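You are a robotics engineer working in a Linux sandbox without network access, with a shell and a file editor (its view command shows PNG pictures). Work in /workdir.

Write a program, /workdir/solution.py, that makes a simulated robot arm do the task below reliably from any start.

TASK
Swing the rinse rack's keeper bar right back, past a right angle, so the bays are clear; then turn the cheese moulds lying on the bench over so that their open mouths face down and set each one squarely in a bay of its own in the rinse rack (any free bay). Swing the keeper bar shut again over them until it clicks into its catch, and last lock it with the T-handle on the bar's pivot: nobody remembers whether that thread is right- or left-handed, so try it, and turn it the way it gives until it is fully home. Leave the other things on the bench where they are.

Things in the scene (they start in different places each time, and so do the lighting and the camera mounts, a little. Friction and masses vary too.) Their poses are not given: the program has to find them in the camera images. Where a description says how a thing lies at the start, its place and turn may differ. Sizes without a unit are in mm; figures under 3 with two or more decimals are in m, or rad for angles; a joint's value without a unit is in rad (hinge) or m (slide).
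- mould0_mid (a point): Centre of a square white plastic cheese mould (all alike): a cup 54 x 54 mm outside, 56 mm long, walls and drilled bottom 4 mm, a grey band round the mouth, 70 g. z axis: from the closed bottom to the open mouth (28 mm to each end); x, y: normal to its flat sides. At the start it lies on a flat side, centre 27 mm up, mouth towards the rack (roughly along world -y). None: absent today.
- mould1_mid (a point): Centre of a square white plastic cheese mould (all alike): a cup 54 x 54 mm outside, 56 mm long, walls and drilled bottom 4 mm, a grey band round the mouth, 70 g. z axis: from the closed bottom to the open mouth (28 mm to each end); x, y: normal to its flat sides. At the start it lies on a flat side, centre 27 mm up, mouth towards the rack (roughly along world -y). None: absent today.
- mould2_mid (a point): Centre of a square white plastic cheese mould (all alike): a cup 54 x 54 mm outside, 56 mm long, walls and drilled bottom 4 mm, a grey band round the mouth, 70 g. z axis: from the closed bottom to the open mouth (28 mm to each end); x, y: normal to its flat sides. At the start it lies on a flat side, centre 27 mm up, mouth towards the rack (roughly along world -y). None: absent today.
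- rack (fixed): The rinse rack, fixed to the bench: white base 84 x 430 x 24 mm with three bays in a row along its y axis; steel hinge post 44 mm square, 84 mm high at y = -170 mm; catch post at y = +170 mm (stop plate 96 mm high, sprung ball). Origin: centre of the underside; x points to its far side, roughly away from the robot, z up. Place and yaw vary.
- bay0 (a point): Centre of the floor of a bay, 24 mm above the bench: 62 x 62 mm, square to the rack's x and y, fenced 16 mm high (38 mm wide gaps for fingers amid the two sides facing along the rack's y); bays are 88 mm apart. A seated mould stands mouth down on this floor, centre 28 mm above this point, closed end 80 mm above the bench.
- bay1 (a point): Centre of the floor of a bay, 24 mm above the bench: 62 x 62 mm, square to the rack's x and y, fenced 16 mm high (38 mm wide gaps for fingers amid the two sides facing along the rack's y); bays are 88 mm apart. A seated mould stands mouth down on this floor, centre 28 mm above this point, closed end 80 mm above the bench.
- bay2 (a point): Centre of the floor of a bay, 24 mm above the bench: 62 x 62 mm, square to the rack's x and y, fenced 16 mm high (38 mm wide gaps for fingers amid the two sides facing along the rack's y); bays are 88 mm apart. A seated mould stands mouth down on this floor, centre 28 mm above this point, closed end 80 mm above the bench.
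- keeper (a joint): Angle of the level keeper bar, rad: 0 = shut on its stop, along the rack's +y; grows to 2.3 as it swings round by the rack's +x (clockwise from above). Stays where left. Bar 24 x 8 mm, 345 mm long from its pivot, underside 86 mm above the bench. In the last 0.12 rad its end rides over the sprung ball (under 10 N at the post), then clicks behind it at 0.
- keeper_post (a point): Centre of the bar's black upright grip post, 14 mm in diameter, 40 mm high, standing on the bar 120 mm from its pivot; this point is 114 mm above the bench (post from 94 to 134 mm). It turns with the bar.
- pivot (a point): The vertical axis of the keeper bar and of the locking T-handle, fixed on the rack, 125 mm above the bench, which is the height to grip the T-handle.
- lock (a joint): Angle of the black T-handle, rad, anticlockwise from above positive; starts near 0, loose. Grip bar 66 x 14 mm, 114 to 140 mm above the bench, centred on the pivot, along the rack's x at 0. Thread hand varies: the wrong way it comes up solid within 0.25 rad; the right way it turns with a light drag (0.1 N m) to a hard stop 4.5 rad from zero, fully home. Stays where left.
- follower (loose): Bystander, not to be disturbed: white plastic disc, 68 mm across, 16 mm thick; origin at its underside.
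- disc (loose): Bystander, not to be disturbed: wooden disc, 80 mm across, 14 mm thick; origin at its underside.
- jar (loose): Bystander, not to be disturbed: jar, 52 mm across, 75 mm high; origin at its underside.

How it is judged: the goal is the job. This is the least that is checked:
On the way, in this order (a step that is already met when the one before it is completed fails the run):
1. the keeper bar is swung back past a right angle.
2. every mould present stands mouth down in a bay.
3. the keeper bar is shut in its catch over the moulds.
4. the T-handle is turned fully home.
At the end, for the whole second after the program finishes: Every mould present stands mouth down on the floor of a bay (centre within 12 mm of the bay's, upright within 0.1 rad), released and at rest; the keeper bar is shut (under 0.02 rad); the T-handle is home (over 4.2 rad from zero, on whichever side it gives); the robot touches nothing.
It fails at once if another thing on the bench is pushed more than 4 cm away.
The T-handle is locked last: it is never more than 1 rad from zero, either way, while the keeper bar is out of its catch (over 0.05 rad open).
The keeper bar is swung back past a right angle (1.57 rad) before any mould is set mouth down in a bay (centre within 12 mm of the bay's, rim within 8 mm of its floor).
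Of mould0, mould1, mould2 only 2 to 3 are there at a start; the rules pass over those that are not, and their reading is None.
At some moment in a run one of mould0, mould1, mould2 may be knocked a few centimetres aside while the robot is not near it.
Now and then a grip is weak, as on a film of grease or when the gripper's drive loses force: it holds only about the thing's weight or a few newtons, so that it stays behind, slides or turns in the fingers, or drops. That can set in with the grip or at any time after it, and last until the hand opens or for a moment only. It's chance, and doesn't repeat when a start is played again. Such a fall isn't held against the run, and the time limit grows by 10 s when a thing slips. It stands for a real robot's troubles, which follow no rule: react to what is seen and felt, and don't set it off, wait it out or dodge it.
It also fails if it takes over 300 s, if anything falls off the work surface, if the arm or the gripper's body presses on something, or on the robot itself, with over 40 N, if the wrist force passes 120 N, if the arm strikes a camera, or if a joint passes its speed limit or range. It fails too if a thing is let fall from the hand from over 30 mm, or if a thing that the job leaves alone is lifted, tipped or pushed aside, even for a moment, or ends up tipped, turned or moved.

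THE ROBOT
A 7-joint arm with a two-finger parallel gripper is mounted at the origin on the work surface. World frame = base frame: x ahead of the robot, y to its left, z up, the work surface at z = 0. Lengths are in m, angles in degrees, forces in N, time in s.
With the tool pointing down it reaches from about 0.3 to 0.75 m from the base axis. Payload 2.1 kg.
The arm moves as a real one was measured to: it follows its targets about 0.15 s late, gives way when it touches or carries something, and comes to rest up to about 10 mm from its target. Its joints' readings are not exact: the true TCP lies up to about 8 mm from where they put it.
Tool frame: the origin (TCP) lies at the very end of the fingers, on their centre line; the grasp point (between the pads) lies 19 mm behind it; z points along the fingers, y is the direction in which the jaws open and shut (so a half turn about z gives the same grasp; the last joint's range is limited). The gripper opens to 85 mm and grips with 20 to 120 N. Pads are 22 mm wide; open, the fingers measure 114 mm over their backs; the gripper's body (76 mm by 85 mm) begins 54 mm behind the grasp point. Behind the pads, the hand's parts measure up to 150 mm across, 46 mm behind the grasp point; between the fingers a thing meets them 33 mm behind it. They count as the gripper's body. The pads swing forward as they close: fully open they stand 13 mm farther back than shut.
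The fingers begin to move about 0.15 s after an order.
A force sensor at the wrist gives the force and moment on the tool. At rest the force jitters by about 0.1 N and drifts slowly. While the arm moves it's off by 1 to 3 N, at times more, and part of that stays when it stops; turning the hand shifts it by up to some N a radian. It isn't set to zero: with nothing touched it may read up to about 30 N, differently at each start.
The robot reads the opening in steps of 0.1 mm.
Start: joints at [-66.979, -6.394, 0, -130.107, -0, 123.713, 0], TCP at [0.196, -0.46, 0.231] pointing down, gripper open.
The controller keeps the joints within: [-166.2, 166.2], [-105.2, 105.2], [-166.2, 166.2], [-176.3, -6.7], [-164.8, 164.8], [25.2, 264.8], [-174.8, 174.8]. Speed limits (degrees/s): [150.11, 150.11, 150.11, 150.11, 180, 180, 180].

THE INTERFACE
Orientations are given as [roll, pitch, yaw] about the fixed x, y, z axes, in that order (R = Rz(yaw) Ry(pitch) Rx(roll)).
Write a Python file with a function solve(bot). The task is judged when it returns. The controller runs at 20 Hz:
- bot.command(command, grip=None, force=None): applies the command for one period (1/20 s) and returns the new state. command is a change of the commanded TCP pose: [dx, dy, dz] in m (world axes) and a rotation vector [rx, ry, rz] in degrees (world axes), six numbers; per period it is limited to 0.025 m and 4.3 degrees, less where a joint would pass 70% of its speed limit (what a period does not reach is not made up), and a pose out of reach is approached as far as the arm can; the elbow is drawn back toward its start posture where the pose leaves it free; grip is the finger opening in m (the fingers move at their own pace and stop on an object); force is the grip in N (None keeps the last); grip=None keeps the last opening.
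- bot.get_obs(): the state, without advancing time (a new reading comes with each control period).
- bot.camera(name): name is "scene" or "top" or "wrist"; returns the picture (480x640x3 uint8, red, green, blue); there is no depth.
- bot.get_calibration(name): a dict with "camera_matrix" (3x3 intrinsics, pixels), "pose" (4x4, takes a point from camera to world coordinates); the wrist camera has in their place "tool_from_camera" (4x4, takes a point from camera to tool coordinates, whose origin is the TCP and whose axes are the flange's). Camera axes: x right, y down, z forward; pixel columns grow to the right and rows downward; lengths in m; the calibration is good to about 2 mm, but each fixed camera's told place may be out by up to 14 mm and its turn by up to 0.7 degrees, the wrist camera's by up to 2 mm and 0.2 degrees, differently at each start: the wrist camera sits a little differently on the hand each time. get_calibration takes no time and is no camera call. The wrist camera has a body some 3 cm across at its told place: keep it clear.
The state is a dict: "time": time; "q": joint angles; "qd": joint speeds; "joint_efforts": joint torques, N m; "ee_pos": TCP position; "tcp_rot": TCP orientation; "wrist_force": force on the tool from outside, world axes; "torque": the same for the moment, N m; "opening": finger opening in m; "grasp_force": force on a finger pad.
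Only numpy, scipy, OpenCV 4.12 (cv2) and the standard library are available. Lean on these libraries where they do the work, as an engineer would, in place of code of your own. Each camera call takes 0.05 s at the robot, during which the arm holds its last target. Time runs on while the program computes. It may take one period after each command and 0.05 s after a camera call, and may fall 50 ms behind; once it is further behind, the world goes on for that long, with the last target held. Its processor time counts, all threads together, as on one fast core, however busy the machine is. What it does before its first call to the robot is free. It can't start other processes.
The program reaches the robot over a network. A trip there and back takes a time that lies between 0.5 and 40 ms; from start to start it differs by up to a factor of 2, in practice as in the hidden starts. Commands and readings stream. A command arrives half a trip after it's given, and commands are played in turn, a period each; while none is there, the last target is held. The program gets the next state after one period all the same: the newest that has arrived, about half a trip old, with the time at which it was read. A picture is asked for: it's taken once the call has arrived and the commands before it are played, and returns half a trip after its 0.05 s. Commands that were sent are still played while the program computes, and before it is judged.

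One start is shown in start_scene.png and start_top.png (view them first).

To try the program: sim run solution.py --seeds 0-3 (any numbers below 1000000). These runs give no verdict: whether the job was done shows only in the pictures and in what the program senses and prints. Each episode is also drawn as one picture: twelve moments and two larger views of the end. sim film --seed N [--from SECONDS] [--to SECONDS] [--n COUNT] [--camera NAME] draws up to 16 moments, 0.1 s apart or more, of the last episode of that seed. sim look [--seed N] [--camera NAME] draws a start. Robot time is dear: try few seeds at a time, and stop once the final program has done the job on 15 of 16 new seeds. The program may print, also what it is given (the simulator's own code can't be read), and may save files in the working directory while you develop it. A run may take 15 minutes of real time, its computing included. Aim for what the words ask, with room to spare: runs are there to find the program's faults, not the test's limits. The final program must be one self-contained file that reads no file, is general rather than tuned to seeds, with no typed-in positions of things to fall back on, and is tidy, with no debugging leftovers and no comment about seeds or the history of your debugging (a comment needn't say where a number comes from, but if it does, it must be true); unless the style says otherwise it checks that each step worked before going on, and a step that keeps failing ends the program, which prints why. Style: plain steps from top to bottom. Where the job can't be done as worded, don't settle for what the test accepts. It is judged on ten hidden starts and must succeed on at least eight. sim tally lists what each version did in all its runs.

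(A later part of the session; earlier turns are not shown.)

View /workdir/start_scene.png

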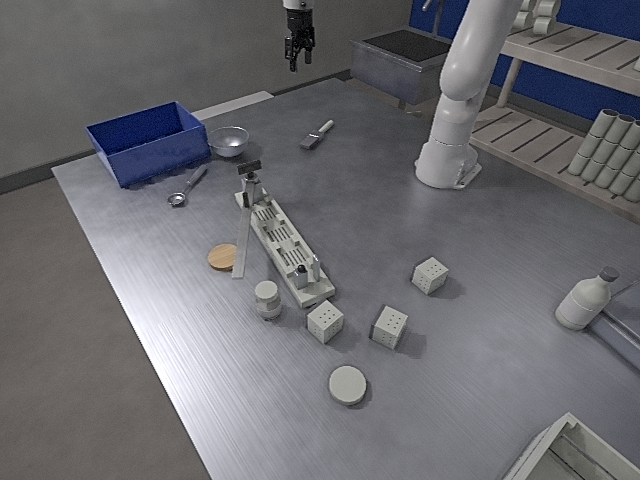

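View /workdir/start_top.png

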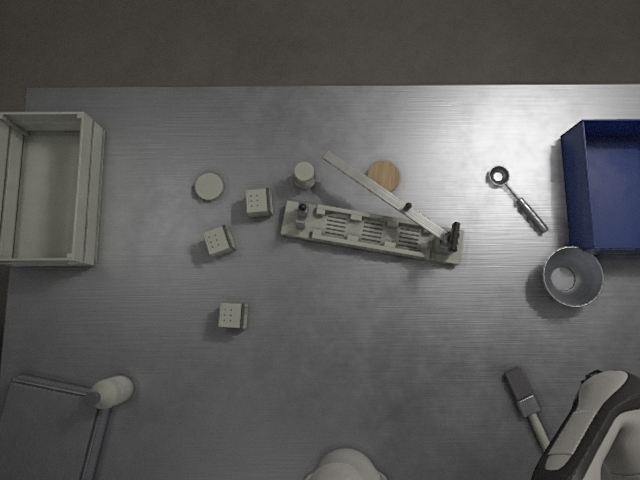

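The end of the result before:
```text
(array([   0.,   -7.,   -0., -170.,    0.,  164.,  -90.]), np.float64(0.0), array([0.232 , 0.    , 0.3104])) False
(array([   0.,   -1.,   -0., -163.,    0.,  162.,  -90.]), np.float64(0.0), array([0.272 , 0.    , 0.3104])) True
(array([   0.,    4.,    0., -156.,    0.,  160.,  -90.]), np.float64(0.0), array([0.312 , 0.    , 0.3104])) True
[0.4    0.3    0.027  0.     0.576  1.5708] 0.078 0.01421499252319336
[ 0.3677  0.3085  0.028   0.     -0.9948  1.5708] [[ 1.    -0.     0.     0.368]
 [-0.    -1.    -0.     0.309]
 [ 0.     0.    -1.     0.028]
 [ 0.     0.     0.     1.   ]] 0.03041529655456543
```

```bash
cd /workdir; sim run dbg.py --seeds 1
```

```text
seed 1: ran (177.57 s, 3.06 s of it while the program computed)
  peaks (forces smoothed over 0.04 s; joint_speed as a share of its limit): {'wrist_N': 22.11, 'joint_speed': 0.73}
  printed:
       keeper 0.8400000000000001 0.35756715138753226 0.8267362040949005 0.627906976744186
       3.6 s  rack at [ 0.567 -0.078  0.003], keeper at 0.83 rad
       keeper 2.04 0.39072354634602924 2.043219494236755 0.4473684210526316
      13.0 s  keeper at 2.043 rad
       round [0.714  0.098  0.0785] 0.52326643
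       round [0.684  0.102  0.1885] 0.4954443
      23.4 s  2 moulds found
       bay [-0.0004  0.0938  0.0263] 0.3546725193655766
       bay [0.0005 0.005  0.0262] 0.34957956040010707
       bay [ 0.0014 -0.0832  0.0252] 0.31814118567477
       grasp [0.6201 0.2966 0.0343] [-0. 33. 80.] 0.078
       in hand [-0.1  2.3  0.9] [-0.6 -1.5  1.5]
       set down [0.3985 0.0349 0.0321] [  0. -58.  90.]
       in hand [-0.2  0.2  0.2] [-0.4 -0.2  0.2]
      56.2 s  mould set down
       grasp [0.4032 0.0356 0.0324] [ 0. -0. 87.] 0.078
       in hand [ 0.8  0.5 -2.4] [ 0.1 -0.6  0.2]
       insert [-6.4  0.4 13.5] [ 0.1 -0.4 99.8]
      71.4 s  the mould caught on the bay's fence
       insert [ 0.7 -0.8 -0.2] [ 0.1 -1.6 99.6]
       offset [ 2.6 -3.3 27.9]
      78.5 s  mould seated
       grasp [0.3697 0.2531 0.0309] [ 0. 33. 93.] 0.078
       in hand [1.5 1.7 1.1] [-0.6 -1.9  1. ]
       set down [0.3988 0.186  0.0297] [  0. -59.  90.]
       in hand [0.  0.2 0.5] [-0.4 -0.2  0.1]
      99.3 s  mould set down
       grasp [0.4071 0.1915 0.0326] [ 0.  0. 88.] 0.078
       in hand [ 1.1  1.5 -2.6] [-1.2 -0.1 -0.2]
       insert [-0.2 -0.5  0.1] [ 1.  -0.2 99.7]
       offset [ 2.2 -2.6 27.9]
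     120.8 s  mould seated
       keeper 0.08000000000000002 0.21065902709960938 0.07909275788547898 0.3
     147.6 s  keeper at 0.079 rad
       keeper 0.31000000000000005 0.17592461903889944 0.3059329494968952 0.3111111111111111
     159.4 s  keeper at 0.306 rad
       keeper 0.10000000000000003 0.22559769948323538 0.10208093840663235 0.2808988764044944
     165.1 s  keeper at 0.102 rad
       keeper 0.332 0.18134498596191406 0.33296941082956844 0.2222222222222222
     176.0 s  keeper at 0.333 rad
     176.0 s  stopped: the keeper bar does not click into its catch
    d/run_1028.pkl
seed 1 drawn, picture: /workdir/pics/film_3_1.png
1 run
```

View /workdir/pics/film_3_1.png

```bash
cd /workdir; cat > sh.py <<'E'
import sys,pickle,cv2,numpy as np
cal,shots,log=pickle.load(open(sys.argv[1],'rb'))
if len(sys.argv)==2: print([(i,round(s[2]['time'],1)) for i,s in enumerate(shots)]);sys.exit()
idx=[int(a) for a in sys.argv[2].split(',')]
ims=[cv2.putText(shots[i][1][...,::-1].copy(),'%d t=%.1f'%(i,shots[i][2]['time']),(10,25),0,.8,(0,255,255),2) for i in idx]
while len(ims)%3: ims.append(ims[0]*0)
cv2.imwrite('m.png',np.vstack([np.hstack(ims[i:i+3]) for i in range(0,len(ims),3)]))
E
cat > lg.py <<'E'
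import sys,pickle,numpy as np
np.set_printoptions(precision=1,suppress=True,linewidth=200,floatmode='fixed')
cal,shots,log=pickle.load(open(sys.argv[1],'rb'))
a,b,st=float(sys.argv[2]),float(sys.argv[3]),int(sys.argv[4])
C=np.cumsum([l[0] for l in log],0);C[:,:3]+=log[0][2]['ee_pos']
for i,(c,g,o) in enumerate(log):
    if a<=o['time']<=b and i%st==0: print('%.2f'%o['time'],C[i,:3]*1000,o['ee_pos']*1000,o['tcp_rot'],'F',o['wrist_force'],'%.2f'%o['torque'][2],'%.1f %.0f'%(o['opening']*1000,o['grasp_force']),o['q'].round().astype(int))
E
python3 sh.py d/run_1028.pkl; python3 lg.py d/run_1028.pkl 136 147.5 3;echo; python3 lg.py d/run_1028.pkl 63 77 3; python3 sh.py d/run_1028.pkl 1,2,3,5,6,10,14,15,-4,-3,-2,-1
```

View /workdir/m.png

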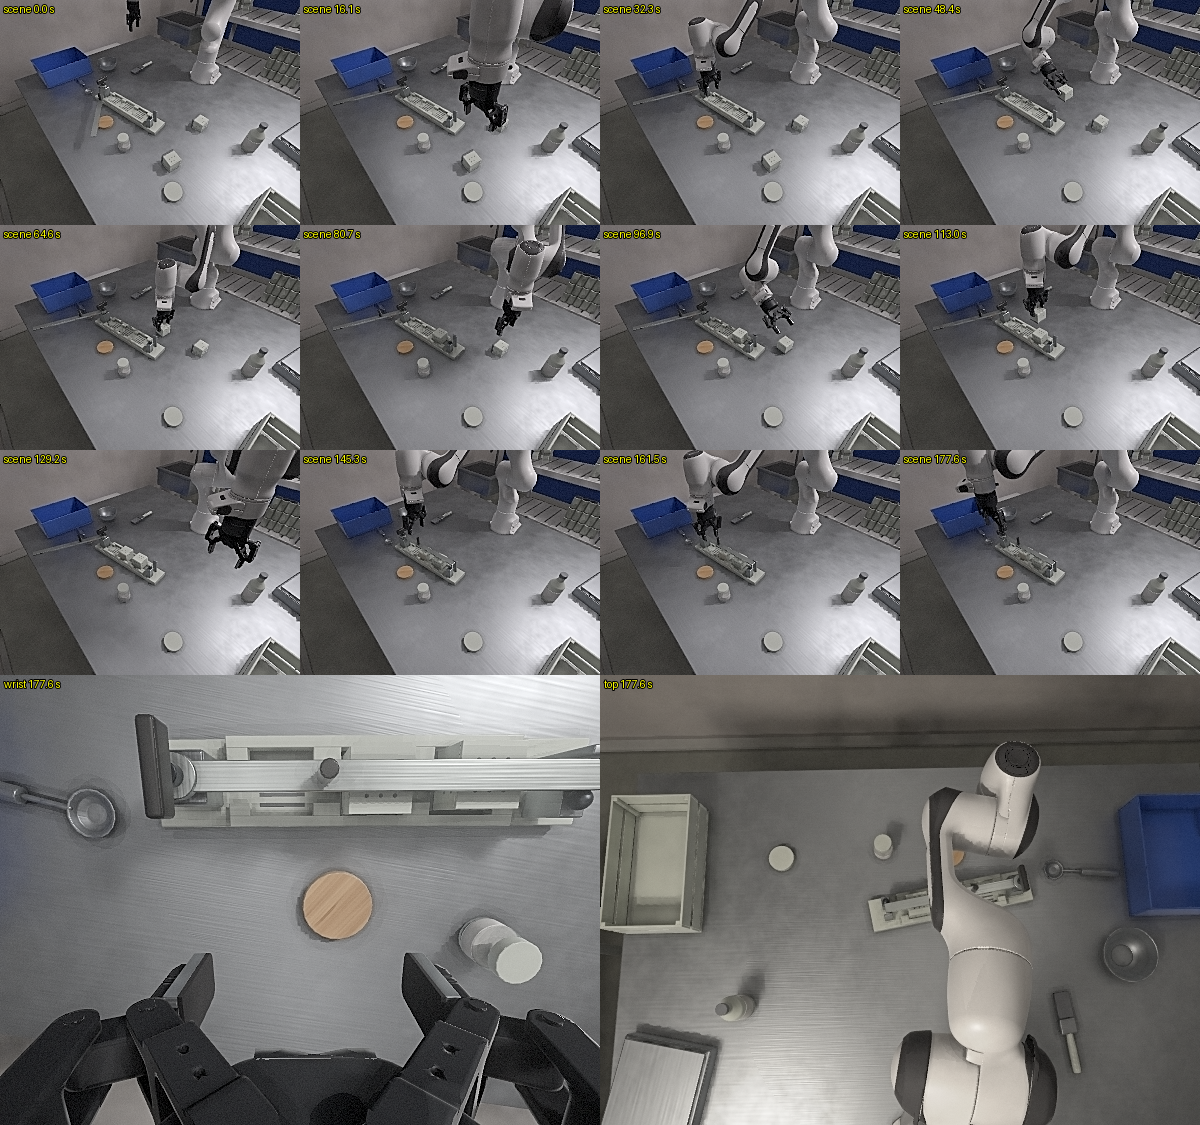

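```text
[(0, 0.1), (1, 3.6), (2, 13.0), (3, 14.9), (4, 16.6), (5, 18.0), (6, 19.5), (7, 21.9), (8, 23.4), (9, 28.3), (10, 30.8), (11, 33.3), (12, 37.2), (13, 39.9), (14, 44.7), (15, 50.9), (16, 56.2), (17, 57.5), (18, 58.7), (19, 65.6), (20, 67.8), (21, 72.5), (22, 78.5), (23, 80.7), (24, 83.3), (25, 88.9), (26, 93.9), (27, 99.3), (28, 101.0), (29, 102.8), (30, 104.3), (31, 111.1), (32, 114.6), (33, 120.8), (34, 124.2), (35, 125.8), (36, 127.8), (37, 129.2), (38, 130.6), (39, 132.2), (40, 147.6), (41, 159.4), (42, 165.1), (43, 176.0)]
136.07 [ 708.6 -278.3  153.8] [ 707.8 -275.7  151.6] [179.7   0.3 -17.4] F [ 1.3 -5.6 -3.1] -0.06 50.0 0 [-19  46  -4 -65   3 111  -5]
136.22 [ 709.8 -278.6  153.4] [ 709.2 -275.9  151.4] [179.7   0.1 -17.3] F [ 1.8 -5.6 -3.0] -0.07 50.0 0 [-19  46  -4 -65   3 111  -5]
136.37 [ 710.4 -278.8  149.5] [ 709.9 -276.2  151.5] [179.8  -0.1 -17.3] F [ 1.7 -5.6 -2.7] -0.06 50.0 0 [-19  46  -4 -65   3 111  -5]
136.52 [ 710.8 -278.9  140.9] [ 709.6 -276.1  149.9] [-180.0   -0.1  -17.4] F [ 1.6 -6.0 -2.7] -0.06 50.0 0 [-19  46  -4 -65   3 111  -5]
136.67 [ 711.5 -279.1  129.9] [ 708.1 -275.3  144.0] [-179.9    0.1  -17.4] F [ 1.8 -5.8 -2.8] -0.07 50.0 0 [-19  46  -3 -66   3 112  -5]
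136.82 [ 713.1 -279.8  118.2] [ 707.2 -274.6  133.7] [-179.8    0.2  -17.4] F [ 1.7 -5.9 -2.5] -0.06 50.0 0 [-19  47  -3 -67   3 113  -5]
136.97 [ 714.8 -280.8  109.0] [ 708.1 -274.7  121.1] [-179.9    0.2  -17.4] F [ 2.3 -5.5 -3.0] -0.07 50.0 0 [-19  48  -3 -67   3 114  -5]
137.12 [ 715.9 -281.6  105.5] [ 709.5 -275.6  110.1] [180.0   0.1 -17.4] F [ 1.9 -5.6 -3.5] -0.06 50.0 0 [-19  48  -3 -67   2 115  -5]
137.27 [ 716.3 -281.8  107.0] [ 710.5 -276.3  105.1] [179.9  -0.1 -17.4] F [ 1.9 -5.7 -3.3] -0.06 50.0 0 [-19  49  -3 -67   2 116  -5]
137.42 [ 716.4 -281.8  107.7] [ 711.4 -276.9  106.0] [179.9  -0.3 -17.4] F [ 1.9 -5.6 -2.8] -0.06 50.0 0 [-19  49  -3 -67   2 116  -5]
137.57 [ 716.4 -281.8  107.7] [ 712.5 -277.3  107.5] [179.9  -0.4 -17.4] F [ 1.8 -5.6 -2.8] -0.07 41.6 0 [-20  49  -3 -67   2 116  -5]
137.72 [ 716.4 -281.8  107.7] [ 712.5 -277.3  107.5] [179.9  -0.4 -17.4] F [ 1.7 -5.7 -2.9] -0.07 19.3 0 [-20  49  -3 -67   2 116  -5]
137.87 [ 716.6 -281.2  107.7] [ 712.6 -277.4  107.6] [179.8  -0.4 -17.4] F [ 0.4 -4.7 -3.0] -0.11 13.2 33 [-20  49  -2 -67   2 116  -5]
138.02 [ 718.2 -275.2  107.7] [ 712.6 -277.3  107.6] [179.7  -0.4 -17.4] F [ 0.2 -5.8 -1.6] -0.12 13.2 33 [-20  49  -2 -67   2 116  -5]
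138.17 [ 720.6 -263.1  107.7] [ 713.5 -274.9  107.5] [179.5  -0.4 -16.4] F [-5.5 -5.0  2.5] -0.06 13.2 34 [-20  49  -2 -67   1 116  -5]
138.32 [ 721.8 -248.7  107.7] [ 715.7 -265.9  107.5] [179.4  -0.2 -12.3] F [-9.2 -5.8  3.7] -0.06 13.2 34 [-20  49  -1 -67   0 116  -8]
138.47 [ 721.3 -234.3  107.7] [ 717.4 -253.0  107.5] [179.5   0.2  -6.2] F [-6.4 -7.0  1.0] -0.06 13.2 34 [-20  48   1 -67  -1 116 -13]
138.62 [ 719.0 -220.1  107.7] [ 717.7 -239.0  107.4] [179.6   0.6   0.5] F [-4.7 -7.5  0.7] -0.07 13.2 34 [-19  48   2 -68  -2 116 -18]
138.77 [ 715.1 -206.2  107.7] [ 716.6 -225.5  107.3] [179.7   0.9   7.2] F [-5.4 -6.9  0.7] -0.14 13.2 34 [-19  47   3 -70  -3 116 -23]
138.92 [ 709.5 -192.9  107.7] [ 714.2 -212.1  107.3] [179.7   1.0  13.9] F [-4.0 -6.7  0.1] -0.21 13.2 34 [-19  45   4 -73  -4 117 -28]
139.07 [ 702.4 -180.4  107.7] [ 710.2 -198.9  107.2] [179.8   1.0  20.7] F [-4.0 -6.8  0.8] -0.27 13.2 34 [-19  44   5 -76  -5 119 -34]
139.22 [ 693.8 -168.8  107.7] [ 704.7 -186.0  107.1] [179.8   0.9  27.4] F [-3.1 -6.4 -0.9] -0.33 13.2 35 [-19  42   6 -79  -5 120 -39]
139.37 [ 683.9 -158.3  107.7] [ 697.8 -173.7  107.0] [179.8   0.9  34.2] F [-3.2 -6.6  0.5] -0.37 13.2 35 [-19  40   7 -83  -6 122 -45]
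139.52 [ 672.8 -149.1  107.7] [ 689.3 -162.1  106.9] [179.8   0.8  40.9] F [-2.8 -5.8  1.3] -0.40 13.2 35 [-19  38   7 -87  -6 123 -50]
139.67 [ 660.7 -141.3  107.7] [ 679.5 -151.6  106.7] [179.8   0.8  47.7] F [-1.6 -3.9  0.5] -0.45 13.2 35 [-19  35   8 -90  -7 125 -56]
139.82 [ 647.7 -135.0  107.7] [ 668.4 -142.3  106.6] [179.8   0.8  54.5] F [-0.4 -3.7 -0.5] -0.47 13.2 34 [-19  33   8 -94  -7 127 -62]
139.97 [ 634.1 -130.3  107.7] [ 656.3 -134.2  106.5] [179.9   0.7  61.4] F [-1.6 -3.0 -0.4] -0.49 13.2 34 [-19  31   9 -98  -7 128 -69]
140.12 [ 620.0 -127.3  107.7] [ 643.2 -127.6  106.3] [179.9   0.6  68.2] F [-0.7 -1.5 -0.1] -0.50 13.2 34 [ -20   29   10 -102   -7  130  -75]
140.27 [ 609.7 -126.2  107.7] [ 629.3 -122.6  106.2] [180.0   0.6  75.0] F [-0.1 -1.4 -0.5] -0.50 13.2 34 [ -20   26   10 -106   -7  132  -82]
140.42 [ 605.6 -126.0  107.7] [ 616.5 -119.6  106.1] [180.0   0.6  80.9] F [-1.1  0.6  0.2] -0.44 13.2 34 [ -21   24   11 -109   -7  133  -87]
140.57 [ 605.6 -126.0  107.7] [ 608.6 -118.5  106.1] [179.9   0.7  84.4] F [-1.7  0.1 -1.0] -0.39 13.2 34 [ -21   23   11 -111   -7  134  -91]
140.72 [ 604.6 -126.0  107.7] [ 606.4 -118.2  106.1] [179.9   0.8  85.6] F [-2.0 -0.3 -0.9] -0.43 13.2 34 [ -21   23   11 -112   -7  134  -92]
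140.87 [ 602.0 -125.9  107.7] [ 605.8 -118.2  106.0] [179.9   0.8  86.2] F [-2.0  0.7 -0.1] -0.49 13.2 34 [ -21   22   11 -112   -7  134  -92]
141.02 [ 598.4 -126.0  107.7] [ 604.1 -118.1  106.0] [179.9   0.8  87.2] F [-1.6  1.4 -0.1] -0.47 13.2 34 [ -21   22   11 -112   -7  134  -93]
141.17 [ 594.8 -126.1  107.7] [ 601.0 -118.0  106.0] [179.9   0.9  88.7] F [-1.7  1.5  0.3] -0.45 13.2 34 [ -21   22   11 -113   -7  135  -95]
141.32 [ 591.2 -126.4  107.7] [ 597.3 -117.8  105.9] [180.0   0.8  90.4] F [-2.0  1.7  0.0] -0.43 13.2 34 [ -21   21   11 -114   -7  135  -97]
141.47 [ 587.6 -126.8  107.7] [ 593.4 -117.8  105.9] [180.0   0.8  92.2] F [-2.0  1.8  0.3] -0.43 13.2 34 [ -21   21   10 -115   -6  135  -99]
141.62 [ 584.1 -127.3  107.7] [ 589.6 -117.9  105.9] [-180.0    0.7   93.9] F [-2.4  2.6  0.3] -0.41 13.2 34 [ -21   20   10 -116   -6  136 -101]
141.77 [ 580.5 -127.8  107.7] [ 585.8 -118.1  105.9] [-179.9    0.7   95.6] F [-2.8  2.4 -0.1] -0.40 13.2 34 [ -21   20   10 -117   -6  136 -103]
141.92 [ 577.0 -128.5  107.7] [ 585.0 -118.3  105.8] [179.7   0.7  97.3] F [ 1.0  2.1 -0.5] -0.41 13.2 33 [ -21   19   10 -117   -5  136 -105]
142.07 [ 573.5 -129.3  107.7] [ 581.3 -118.6  105.8] [179.9   0.7  99.1] F [-1.0  2.8  0.2] -0.37 13.2 34 [ -20   19    9 -118   -5  137 -107]
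142.22 [ 570.0 -130.2  107.7] [ 576.5 -119.3  105.8] [180.0   0.7 101.0] F [-1.3  3.0 -0.4] -0.29 13.2 34 [ -20   18    9 -119   -5  137 -109]
142.37 [ 566.5 -131.2  107.7] [ 572.3 -120.0  105.8] [-179.9    0.7  102.8] F [ 3.3  4.1 -5.2] -0.26 13.2 33 [ -20   18    9 -119   -5  137 -111]
142.52 [ 563.1 -132.4  107.7] [ 572.4 -120.0  105.7] [179.6   0.7 104.4] F [ 2.0  2.9 -0.2] -0.40 13.2 33 [ -20   17    9 -120   -5  138 -113]
142.67 [ 559.7 -133.6  107.7] [ 572.3 -120.2  105.6] [179.3   0.7 106.0] F [ 5.1  4.2 -1.2] -0.35 13.2 33 [ -20   17    8 -120   -4  138 -115]
142.82 [ 556.4 -134.9  107.7] [ 572.3 -120.5  105.6] [179.0   0.8 107.8] F [ 7.5  3.6 -2.6] -0.29 13.2 34 [ -20   17    8 -121   -4  139 -117]
142.97 [ 553.1 -136.3  107.7] [ 572.3 -120.7  105.5] [178.7   0.9 109.6] F [10.3  4.6 -3.0] -0.24 13.2 36 [ -20   17    8 -121   -4  139 -119]
143.12 [ 549.9 -137.7  107.7] [ 572.3 -121.0  105.5] [178.4   0.9 111.4] F [12.0  6.1 -3.1] -0.25 13.2 38 [ -20   17    8 -121   -3  140 -121]
143.27 [ 548.1 -138.6  107.7] [ 572.3 -121.1  105.4] [178.1   1.0 113.1] F [14.2  6.7 -3.7] -0.25 13.2 41 [ -20   17    8 -122   -3  140 -123]
143.42 [ 547.6 -138.9  107.7] [ 572.3 -121.3  105.4] [177.9   1.1 114.3] F [15.4  6.1 -4.4] -0.27 13.2 43 [ -20   16    8 -122   -3  140 -124]
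143.57 [ 569.8 -130.1  105.3] [ 572.4 -121.3  105.4] [177.8   1.2 114.8] F [15.3  6.9 -3.3] -0.27 13.2 44 [ -20   16    8 -122   -3  141 -125]
143.72 [ 578.2 -126.8  104.4] [ 573.2 -120.7  105.5] [177.8   1.3 114.8] F [ 1.3 -1.3  1.0] -0.34 13.2 43 [ -19   16    7 -122   -3  141 -125]
143.87 [ 578.2 -126.8  104.4] [ 573.3 -120.8  105.5] [177.9   1.4 114.2] F [-2.6 -1.6  4.6] -0.31 13.2 42 [ -18   16    6 -122   -3  141 -124]
144.02 [ 578.2 -126.8  104.4] [ 574.2 -122.6  105.5] [177.7   1.7 114.0] F [-0.6 -4.4 -3.0] 0.02 29.0 0 [ -18   16    6 -122   -3  141 -124]
144.17 [ 578.2 -126.8  104.4] [ 574.6 -124.6  105.7] [177.6   1.9 113.9] F [-0.6 -4.6 -3.0] 0.02 49.6 0 [ -18   16    5 -122   -3  141 -124]
144.32 [ 577.7 -126.2  106.7] [ 574.8 -124.3  105.7] [177.7   2.0 113.9] F [-0.7 -4.3 -3.0] 0.02 50.0 0 [ -17   16    5 -122   -3  141 -124]
144.47 [ 576.9 -125.2  127.5] [ 574.9 -124.1  105.7] [177.7   2.0 114.0] F [-0.8 -4.3 -3.3] 0.03 50.0 0 [ -17   16    5 -122   -3  141 -124]
144.62 [ 576.9 -125.2  155.4] [ 580.8 -125.1  114.1] [177.0   2.6 114.0] F [-1.1 -4.8 -4.7] 0.03 50.0 0 [ -17   16    5 -121   -3  141 -124]
144.77 [ 574.4 -124.2  165.5] [ 586.6 -127.5  143.2] [176.3   3.4 113.9] F [-1.3 -3.5 -1.9] 0.02 50.0 0 [ -17   14    5 -120   -3  139 -124]
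144.92 [ 567.5 -120.8  170.1] [ 582.6 -126.6  165.2] [176.6   3.4 113.9] F [-0.9 -4.1 -2.1] 0.02 50.0 0 [ -17   11    5 -120   -2  136 -124]
145.07 [ 569.5 -119.8  172.0] [ 574.7 -123.4  168.6] [177.5   2.2 114.0] F [-1.5 -4.6 -1.8] 0.02 51.3 0 [ -17   10    5 -120   -2  134 -125]
145.22 [ 577.1 -119.8  176.4] [ 571.8 -121.7  168.0] [177.9   1.4 112.7] F [-0.8 -4.4 -3.2] 0.03 72.5 0 [ -16   10    4 -120   -1  133 -124]
145.37 [ 586.0 -119.7  181.6] [ 575.7 -120.9  174.3] [177.7   1.3 107.3] F [-1.4 -4.8 -3.3] 0.01 85.0 0 [ -16   10    4 -119   -1  132 -118]
145.52 [ 594.8 -119.7  186.7] [ 583.2 -118.8  183.0] [177.6   1.1  99.2] F [-0.9 -4.6 -2.4] 0.00 85.0 0 [ -14   11    3 -117   -1  130 -110]
145.67 [ 603.7 -119.6  191.8] [ 591.8 -118.1  188.1] [177.8   0.8  90.5] F [ 0.2 -4.6 -2.7] -0.01 85.0 0 [ -13   12    2 -114   -1  129 -101]
145.82 [ 612.6 -119.6  197.0] [ 600.9 -118.7  191.9] [178.0   0.6  81.5] F [-0.7 -4.5 -2.9] -0.03 85.0 0 [ -12   13    1 -112   -1  127  -92]
145.97 [ 621.4 -119.5  202.1] [ 609.9 -119.3  196.8] [178.3   0.5  72.5] F [ 1.4 -4.4 -3.0] -0.03 85.0 0 [ -11   15    0 -109   -1  125  -83]
146.12 [ 630.3 -119.4  207.3] [ 618.6 -119.9  202.1] [178.5   0.5  63.5] F [ 1.0 -4.1 -3.2] -0.06 85.0 0 [ -10   16    0 -106   -1  123  -74]
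146.27 [ 639.2 -119.4  212.4] [ 627.3 -120.2  207.3] [178.7   0.3  54.5] F [ 0.8 -3.9 -3.7] -0.06 85.0 0 [  -9   17   -1 -103   -1  122  -65]
146.42 [ 648.0 -119.3  217.6] [ 636.0 -120.3  212.2] [179.0   0.2  45.5] F [-0.4 -4.8 -3.3] -0.07 85.0 0 [  -9   19   -2 -100    0  120  -56]
146.57 [ 656.9 -119.3  222.7] [ 644.8 -120.3  217.3] [179.3   0.0  36.4] F [ 0.7 -4.0 -2.7] -0.07 85.0 0 [ -8  20  -3 -97   1 118 -47]
146.72 [ 664.5 -119.2  227.1] [ 653.5 -120.4  222.3] [179.6  -0.1  27.4] F [ 2.2 -6.1 -3.1] -0.08 85.0 0 [ -7  22  -4 -94   1 116 -39]
146.87 [ 668.3 -119.2  229.3] [ 661.7 -120.4  226.8] [179.9  -0.1  19.2] F [ 1.7 -4.7 -2.3] -0.08 85.0 0 [ -7  23  -4 -91   2 115 -31]
147.02 [ 670.3 -119.3  228.5] [ 667.1 -120.4  229.0] [-180.0   -0.0   13.7] F [ 1.4 -5.0 -2.8] -0.08 85.0 0 [ -6  24  -5 -89   2 114 -25]
147.17 [ 671.8 -119.3  227.5] [ 669.5 -120.4  228.7] [-179.9    0.1   11.2] F [ 1.8 -5.2 -2.8] -0.07 85.0 0 [ -6  25  -5 -88   2 113 -23]
147.32 [ 671.8 -119.3  227.5] [ 671.5 -120.7  226.8] [-179.9    0.2    9.8] F [ 1.7 -5.3 -3.0] -0.09 85.0 0 [ -6  25  -5 -88   2 113 -21]
147.47 [ 671.8 -119.3  227.5] [ 672.2 -120.8  226.3] [-179.9    0.3    9.4] F [ 1.6 -5.1 -3.0] -0.08 85.0 0 [ -6  26  -5 -88   2 113 -21]

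63.11 [397.0  34.4  36.3] [399.3  34.5  35.6] [-179.9    0.2   87.2] F [ 0.2 -4.3 -3.2] -0.03 77.9 0 [   2    3    3 -156   -1  159  -81]
63.26 [399.1  35.0  34.6] [399.3  34.5  35.5] [-179.9    0.3   87.2] F [ 0.2 -4.2 -3.0] -0.03 77.9 0 [   2    3    3 -156   -1  159  -81]
63.41 [401.2  35.6  32.9] [399.3  34.5  35.5] [-179.9    0.3   87.2] F [ 0.2 -4.2 -3.1] -0.02 77.9 0 [   2    3    3 -156   -1  159  -81]
63.56 [403.3  36.2  31.2] [399.5  34.6  35.5] [-179.9    0.3   87.2] F [ 0.1 -4.2 -3.1] -0.02 77.9 0 [   2    3    3 -156   -1  159  -81]
63.71 [405.1  36.8  29.7] [400.7  34.8  34.8] [-179.8    0.2   87.2] F [ 0.0 -4.1 -2.8] -0.03 77.9 0 [   2    3    3 -156   -1  159  -81]
63.86 [406.3  37.1  28.7] [401.9  35.3  33.1] [-179.7    0.2   87.1] F [ 0.1 -4.1 -2.9] -0.02 77.9 0 [   2    4    3 -155   -1  159  -81]
64.01 [406.3  37.1  28.7] [402.8  35.8  31.4] [-179.5    0.1   86.9] F [ 0.2 -4.2 -3.0] -0.01 77.9 0 [   2    4    3 -155   -1  159  -81]
64.16 [406.3  37.1  28.7] [403.2  35.9  30.8] [-179.5    0.1   86.8] F [-0.1 -4.3 -3.0] -0.03 62.9 0 [   2    4    3 -155   -1  159  -81]
64.31 [406.3  37.1  28.7] [404.8  36.1  31.9] [-179.7    0.0   86.8] F [ 0.3 -4.4 -3.5] -0.02 53.2 54 [   2    4    3 -155   -1  159  -81]
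64.46 [405.5  36.9  33.8] [404.4  36.1  31.2] [-179.6    0.1   86.8] F [ 0.0 -4.3 -2.8] -0.02 53.2 55 [   2    4    3 -155   -1  159  -81]
64.61 [404.9  36.6  46.7] [404.4  36.0  31.2] [-179.6    0.1   86.8] F [-0.1 -4.4 -3.5] -0.03 53.9 11 [   2    4    3 -155   -1  159  -81]
64.76 [404.9  36.6  56.0] [407.9  36.1  35.0] [179.9  -0.0  86.8] F [ 0.0 -4.5 -4.5] -0.03 53.9 11 [   2    4    3 -155   -1  159  -81]
64.91 [401.5  36.4  65.9] [411.9  36.1  45.8] [179.2  -0.0  86.7] F [ 0.3 -4.2 -3.5] -0.03 53.9 11 [   3    2    2 -155    0  158  -81]
65.06 [398.3  36.2  69.9] [411.3  35.9  57.4] [179.3   0.1  86.8] F [ 0.2 -4.7 -3.3] -0.03 53.9 11 [   3    0    2 -155    0  155  -81]
65.21 [398.3  36.2  69.9] [407.5  35.5  64.8] [179.6   0.1  87.0] F [ 0.2 -4.4 -3.3] -0.03 53.9 11 [   3   -2    2 -155    0  154  -82]
65.36 [398.3  36.2  69.9] [404.8  35.4  65.7] [179.7   0.2  87.0] F [ 0.2 -4.4 -3.6] -0.03 53.9 11 [   3   -2    2 -155    0  154  -82]
65.51 [398.3  36.2  69.9] [404.0  35.3  65.2] [179.8   0.2  87.1] F [ 0.1 -4.2 -3.9] -0.02 53.9 11 [   3   -2    2 -155    0  154  -82]
65.74 [397.9  36.4  77.2] [404.0  35.3  65.3] [179.8   0.2  87.1] F [ 0.1 -4.2 -3.6] -0.02 53.9 11 [   3   -2    2 -155    0  154  -82]
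65.89 [397.9  36.4  95.4] [403.9  35.3  66.9] [179.9   0.1  87.1] F [-0.2 -4.3 -5.1] -0.02 53.9 11 [   3   -2    2 -155    0  153  -82]
66.04 [397.6  36.5 102.0] [405.8  34.9  80.4] [179.8   0.2  87.1] F [-0.2 -4.8 -4.4] -0.03 53.9 11 [   3   -4    2 -155    0  151  -82]
66.19 [398.3  36.6 104.7] [406.0  34.9  96.3] [179.6   0.2  87.1] F [-0.2 -4.3 -3.4] -0.03 53.9 11 [   3   -7    2 -155    0  148  -82]
66.34 [418.8  33.5 104.2] [404.6  35.1 102.0] [179.7   0.2  87.3] F [-0.3 -4.0 -3.0] -0.01 53.9 11 [   3   -8    2 -155    0  147  -82]
66.49 [460.8  27.1 104.2] [412.8  32.8 105.6] [179.1   0.0  88.5] F [-1.6 -4.7 -3.8] -0.02 53.9 11 [   3   -8    1 -154    0  147  -84]
66.64 [507.4  20.1 104.2] [445.9  27.9 114.7] [177.9  -0.2  91.2] F [-1.6 -4.3 -3.0] -0.02 53.9 11 [   3   -5    0 -149    0  146  -88]
66.79 [535.4  15.8 104.2] [493.2  21.1 117.9] [177.6  -0.2  94.8] F [-0.8 -3.1 -2.3] -0.01 53.9 11 [   3    2   -1 -140    1  144  -93]
66.94 [542.4  14.8 104.2] [529.6  15.6 109.2] [178.5  -0.2  97.7] F [ 1.6 -5.1 -3.9] -0.02 53.9 11 [   3    9   -1 -132    1  142  -97]
67.09 [548.2  14.3  97.2] [544.8  13.8 100.4] [179.4  -0.2  99.2] F [ 0.3 -4.8 -3.8] 0.00 53.9 11 [   3   12   -1 -129    1  141  -98]
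67.24 [550.4  14.0  91.7] [548.0  13.9  97.1] [-179.8   -0.3  100.0] F [-0.3 -4.7 -3.5] -0.00 53.9 11 [   3   13   -1 -127    1  140  -99]
67.39 [551.2  13.7  88.1] [549.9  13.7  93.6] [-179.4   -0.4  100.5] F [-0.2 -4.5 -3.3] -0.00 53.9 11 [   3   14   -1 -126    1  140 -100]
67.54 [551.3  13.6  87.1] [549.9  13.1  88.5] [-178.9   -0.5  100.5] F [-0.1 -4.1 -3.9] 0.00 53.9 11 [   3   15   -1 -126    1  140 -100]
67.69 [551.3  13.6  87.1] [549.6  12.7  86.3] [-178.8   -0.6  100.3] F [-0.4 -4.4 -4.0] 0.00 53.9 11 [   2   15   -1 -126    1  140 -100]
67.92 [551.3  13.9  86.8] [550.1  12.7  86.7] [-178.8   -0.6  100.2] F [-0.2 -4.3 -3.5] 0.00 53.9 11 [   2   15   -1 -126    1  140 -100]
68.08 [551.4  14.2  83.3] [550.1  12.7  86.7] [-178.8   -0.6  100.2] F [-0.3 -4.3 -3.5] -0.00 53.9 11 [   2   15   -1 -126    1  140 -100]
68.22 [551.5  14.5  79.8] [549.6  12.8  86.0] [-178.8   -0.7  100.2] F [ 0.1 -4.5 -3.1] -0.01 53.9 11 [   2   15   -1 -126    1  140 -100]
68.38 [552.2  14.7  77.7] [548.1  12.9  82.3] [-178.7   -0.7  100.1] F [-0.1 -4.1 -3.6] -0.00 53.9 11 [   2   16   -1 -126    1  140 -100]
68.53 [553.3  15.0  76.8] [548.5  12.8  78.8] [-179.2   -0.6  100.1] F [-0.3 -4.3 -3.8] -0.00 53.9 11 [   2   16   -1 -127    1  141 -100]
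68.67 [554.0  15.2  77.3] [549.7  13.1  77.5] [-179.8   -0.5  100.1] F [-0.5 -4.5 -3.5] 0.01 53.9 11 [   2   16   -1 -127    1  143 -100]
68.83 [554.0  15.3  78.3] [551.1  13.4  77.4] [179.9  -0.4 100.2] F [-0.6 -4.6 -3.6] 0.01 53.9 11 [   2   16   -1 -127    1  143 -100]
68.97 [553.4  15.2  79.2] [551.5  13.5  77.6] [179.8  -0.4 100.1] F [-0.6 -4.4 -3.6] -0.00 53.9 11 [   2   16   -1 -127    1  143 -100]
69.12 [552.7  15.1  80.1] [551.5  13.6  77.6] [179.8  -0.4  99.8] F [-0.6 -4.5 -3.6] -0.00 53.9 11 [   2   16   -1 -127    1  143 -100]
69.28 [552.0  14.9  81.0] [551.5  13.7  77.6] [179.8  -0.4  99.7] F [-0.6 -4.6 -3.5] -0.00 53.9 11 [   2   16   -1 -127    1  143  -99]
69.42 [551.3  14.7  81.8] [551.5  13.7  77.6] [179.8  -0.4  99.6] F [-0.5 -4.5 -3.6] 0.00 53.9 11 [   2   16   -1 -127    1  143  -99]
69.58 [550.5  14.5  82.7] [551.6  13.7  77.6] [179.8  -0.4  99.5] F [-0.6 -4.6 -3.5] 0.00 53.9 11 [   2   16   -1 -127    1  143  -99]
69.72 [549.8  14.2  83.6] [551.5  13.8  77.6] [179.8  -0.4  99.6] F [-0.5 -4.5 -3.5] 0.00 53.9 11 [   2   16   -1 -127    1  143  -99]
69.88 [549.1  14.0  84.5] [551.7  13.8  77.8] [179.7  -0.4  99.6] F [-0.6 -4.5 -3.7] 0.00 53.9 11 [   2   16   -1 -127    1  143  -99]
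70.03 [548.2  13.7  85.2] [552.2  13.9  78.2] [179.7  -0.4  99.6] F [-0.5 -4.4 -3.7] 0.00 53.9 11 [   2   16   -1 -127    1  143  -99]
70.17 [547.0  13.3  85.6] [552.5  13.8  78.8] [179.6  -0.4  99.6] F [-0.4 -4.4 -3.6] -0.01 53.9 11 [   2   16   -1 -127    1  143  -99]
70.33 [545.8  13.0  85.8] [552.5  13.9  79.2] [179.6  -0.4  99.6] F [-0.4 -4.4 -3.5] -0.00 53.9 11 [   2   16   -1 -127    1  143  -99]
70.47 [544.7  12.7  85.5] [551.5  13.9  79.3] [179.8  -0.5  99.6] F [-0.2 -4.2 -3.7] -0.00 53.9 11 [   2   16   -1 -127    1  143  -99]
70.62 [544.2  12.4  83.5] [550.2  13.9  79.2] [-179.9   -0.5   99.6] F [-0.3 -4.4 -3.5] -0.00 53.9 11 [   2   16   -1 -127    1  143  -99]
70.78 [544.4  12.0  79.2] [549.4  13.9  79.0] [-179.8   -0.5   99.6] F [-0.1 -4.3 -3.7] -0.00 53.9 11 [   2   16   -1 -127    1  142  -99]
70.92 [544.9  11.7  72.9] [548.7  13.9  78.5] [-179.7   -0.5   99.6] F [-0.3 -4.5 -3.6] 0.00 53.9 11 [   2   16   -1 -127    1  142  -99]
71.08 [546.1  11.4  64.8] [545.8  13.8  75.6] [-179.3   -0.6   99.6] F [-0.4 -4.8 -3.3] -0.01 53.9 11 [   2   16   -1 -127    1  142  -99]
71.22 [549.1  11.2  56.5] [543.1  13.7  69.5] [-178.7   -0.7   99.5] F [-7.7 -5.1 17.8] 0.02 53.3 48 [   2   16   -1 -127    1  142  -99]
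71.38 [542.0  11.5  66.9] [543.7  13.7  69.6] [-178.8   -0.7   99.6] F [-3.0 -4.4  7.0] -0.00 53.2 54 [   2   16   -1 -127    1  142  -99]
71.53 [541.7  11.5  68.0] [543.7  13.7  69.6] [-178.8   -0.6   99.6] F [-2.9 -4.4  5.6] 0.01 53.2 53 [   2   16   -1 -127    1  142  -99]
71.67 [541.4  11.5  72.6] [543.8  13.7  69.7] [-178.8   -0.6   99.6] F [-2.1 -4.4  3.5] 0.00 53.2 53 [   2   16   -1 -127    1  142  -99]
71.83 [541.0  11.5  77.3] [543.9  13.7  69.9] [-178.8   -0.6   99.6] F [-0.7 -4.4 -2.3] 0.00 53.2 53 [   2   16   -1 -127    1  142  -99]
71.97 [540.5  11.5  81.4] [544.6  13.7  70.4] [-178.9   -0.6   99.6] F [-0.2 -4.4 -3.9] -0.00 53.2 52 [   2   16   -1 -127    1  142  -99]
72.12 [540.2  11.5  82.9] [546.1  13.8  73.4] [-179.1   -0.6   99.6] F [-0.2 -4.3 -3.5] -0.00 53.2 52 [   2   16   -1 -127    1  142  -99]
72.28 [540.2  11.5  82.9] [546.0  13.8  77.1] [-179.1   -0.6   99.6] F [-0.4 -4.1 -3.5] -0.00 53.2 52 [   2   16   -1 -127    1  142  -99]
72.51 [540.1  11.5  83.2] [545.7  13.9  77.7] [-179.0   -0.6   99.6] F [-0.4 -4.3 -3.7] 0.00 53.2 52 [   2   16   -1 -127    1  142  -99]
72.66 [542.0  11.3  83.6] [545.6  13.8  77.7] [-179.0   -0.6   99.6] F [-0.2 -4.2 -3.8] -0.00 53.2 52 [   2   16   -1 -127    1  142  -99]
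72.81 [544.5  11.2  84.0] [545.7  13.0  77.7] [-179.0   -0.6   99.5] F [-0.5 -4.1 -3.5] -0.01 53.2 52 [   2   16   -1 -127    1  142  -99]
72.96 [545.9  11.9  84.4] [546.6  10.7  78.4] [-179.1   -0.7   99.3] F [-0.3 -4.5 -3.7] -0.00 53.2 52 [   2   16   -1 -127    1  142  -99]
73.11 [547.5  13.6  84.2] [547.8   9.7  79.2] [-179.3   -0.7   99.4] F [-0.4 -4.5 -3.4] 0.00 53.2 52 [   2   16   -1 -127    1  142 -100]
73.26 [548.7  15.4  83.7] [548.4  11.4  79.6] [-179.4   -1.2   99.6] F [ 0.0 -4.4 -4.1] -0.01 53.2 52 [   1   16    0 -127    2  142 -100]
73.41 [549.6  16.2  83.0] [548.6  13.5  79.8] [-179.5   -1.6   99.7] F [-0.5 -4.4 -3.6] -0.01 53.2 52 [   1   16    0 -127    3  142 -101]
73.56 [550.5  15.9  82.2] [548.5  14.5  79.8] [-179.6   -1.9   99.8] F [-0.4 -4.4 -3.7] -0.00 53.2 52 [   1   16    0 -127    3  142 -101]
73.71 [551.4  15.3  81.5] [548.6  14.5  79.8] [-179.6   -2.0   99.8] F [-0.3 -4.5 -3.9] 0.01 53.2 52 [   1   16    0 -127    3  142 -101]
73.86 [552.3  14.8  80.7] [548.6  14.4  79.8] [-179.6   -2.0   99.8] F [-0.3 -4.5 -3.9] 0.00 53.2 52 [   1   16    0 -127    3  142 -101]
74.01 [553.2  14.3  79.9] [548.6  14.4  79.8] [-179.6   -2.0   99.8] F [-0.2 -4.5 -3.8] -0.01 53.2 52 [   1   16    0 -127    3  142 -101]
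74.16 [554.0  13.8  79.2] [548.9  14.4  79.9] [-179.7   -2.0   99.8] F [-0.4 -4.5 -3.7] -0.00 53.2 52 [   1   16    0 -127    3  142 -101]
74.31 [554.6  13.4  78.3] [549.8  14.3  80.2] [-179.8   -1.9   99.8] F [-0.4 -4.4 -3.6] -0.01 53.2 52 [   1   16    0 -127    3  142 -101]
74.46 [554.7  12.9  77.3] [550.4  14.3  80.2] [-180.0   -1.9   99.8] F [-0.6 -4.5 -3.7] -0.01 53.2 52 [   1   16    0 -127    3  142 -101]
74.61 [554.5  12.5  76.4] [550.7  14.2  79.4] [-180.0   -1.9   99.8] F [-0.4 -4.5 -3.7] 0.00 53.2 52 [   1   16    0 -127    3  142 -101]
74.76 [554.2  12.1  76.2] [550.7  14.2  78.1] [-180.0   -1.9   99.8] F [-0.5 -4.5 -3.6] -0.01 53.2 52 [   1   16    0 -127    3  142 -101]
74.91 [554.0  11.6  76.4] [550.6  14.2  77.5] [-179.9   -1.9   99.8] F [-0.4 -4.3 -3.5] -0.01 53.2 52 [   1   16    0 -127    3  142 -101]
75.06 [553.8  11.2  76.7] [550.5  14.2  77.5] [-179.9   -1.9   99.8] F [-0.3 -4.4 -3.4] 0.00 53.2 52 [   1   16    0 -127    3  142 -101]
75.21 [553.6  10.8  75.2] [550.5  14.2  77.5] [-179.9   -1.9   99.8] F [-0.3 -4.5 -3.4] 0.00 53.2 52 [   1   16    0 -127    3  142 -101]
75.36 [553.5  10.4  71.3] [550.4  14.2  77.3] [-179.9   -1.9   99.8] F [-0.3 -4.4 -3.5] -0.01 53.2 52 [   1   16    0 -127    3  142 -101]
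75.51 [553.5  10.0  65.7] [549.7  14.1  74.7] [-179.9   -1.9   99.7] F [-0.4 -4.6 -3.0] -0.01 53.2 52 [   1   16    0 -127    3  143 -101]
75.66 [553.8   9.7  59.8] [549.2  13.7  69.0] [-179.8   -1.8   99.7] F [-0.1 -4.1 -3.5] -0.01 53.2 52 [   1   17    0 -127    3  143 -101]
75.81 [554.4   9.7  54.7] [549.3  13.1  62.4] [-179.8   -1.6   99.6] F [-0.4 -4.2 -3.5] -0.01 53.2 52 [   1   18    0 -127    3  144 -101]
75.96 [554.8  10.0  50.6] [549.7  12.8  56.7] [-179.8   -1.5   99.6] F [-0.1 -4.2 -3.7] -0.01 53.2 52 [   1   18    0 -127    3  145 -101]
76.11 [554.6   9.4  52.5] [550.8  12.7  55.2] [179.9  -1.5  99.6] F [-1.6 -4.0  0.6] -0.00 53.2 53 [   1   19    0 -127    3  145 -101]
76.26 [554.6   9.4  52.5] [551.0  12.6  55.2] [179.9  -1.4  99.5] F [-0.9 -4.0 -1.2] 0.01 53.2 53 [   1   19    0 -127    3  145 -101]
76.41 [554.6   9.4  52.5] [551.0  12.6  55.2] [179.9  -1.4  99.5] F [-0.4 -4.2 -2.9] -0.00 54.7 0 [   1   19    0 -127    2  145 -101]
76.56 [554.6   9.4  52.5] [550.9  12.6  54.9] [180.0  -1.4  99.5] F [-0.4 -4.2 -2.9] 0.00 67.0 0 [   1   19    0 -127    2  145 -101]
76.71 [554.2   9.5  55.8] [550.9  12.5  54.9] [180.0  -1.4  99.5] F [-0.4 -4.4 -2.9] -0.01 67.0 0 [   1   19    0 -127    2  145 -101]
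76.86 [553.9   9.5  68.8] [551.0  12.5  55.0] [179.9  -1.4  99.5] F [-0.5 -4.6 -3.2] -0.02 67.0 0 [   1   19    0 -127    2  145 -101]
```

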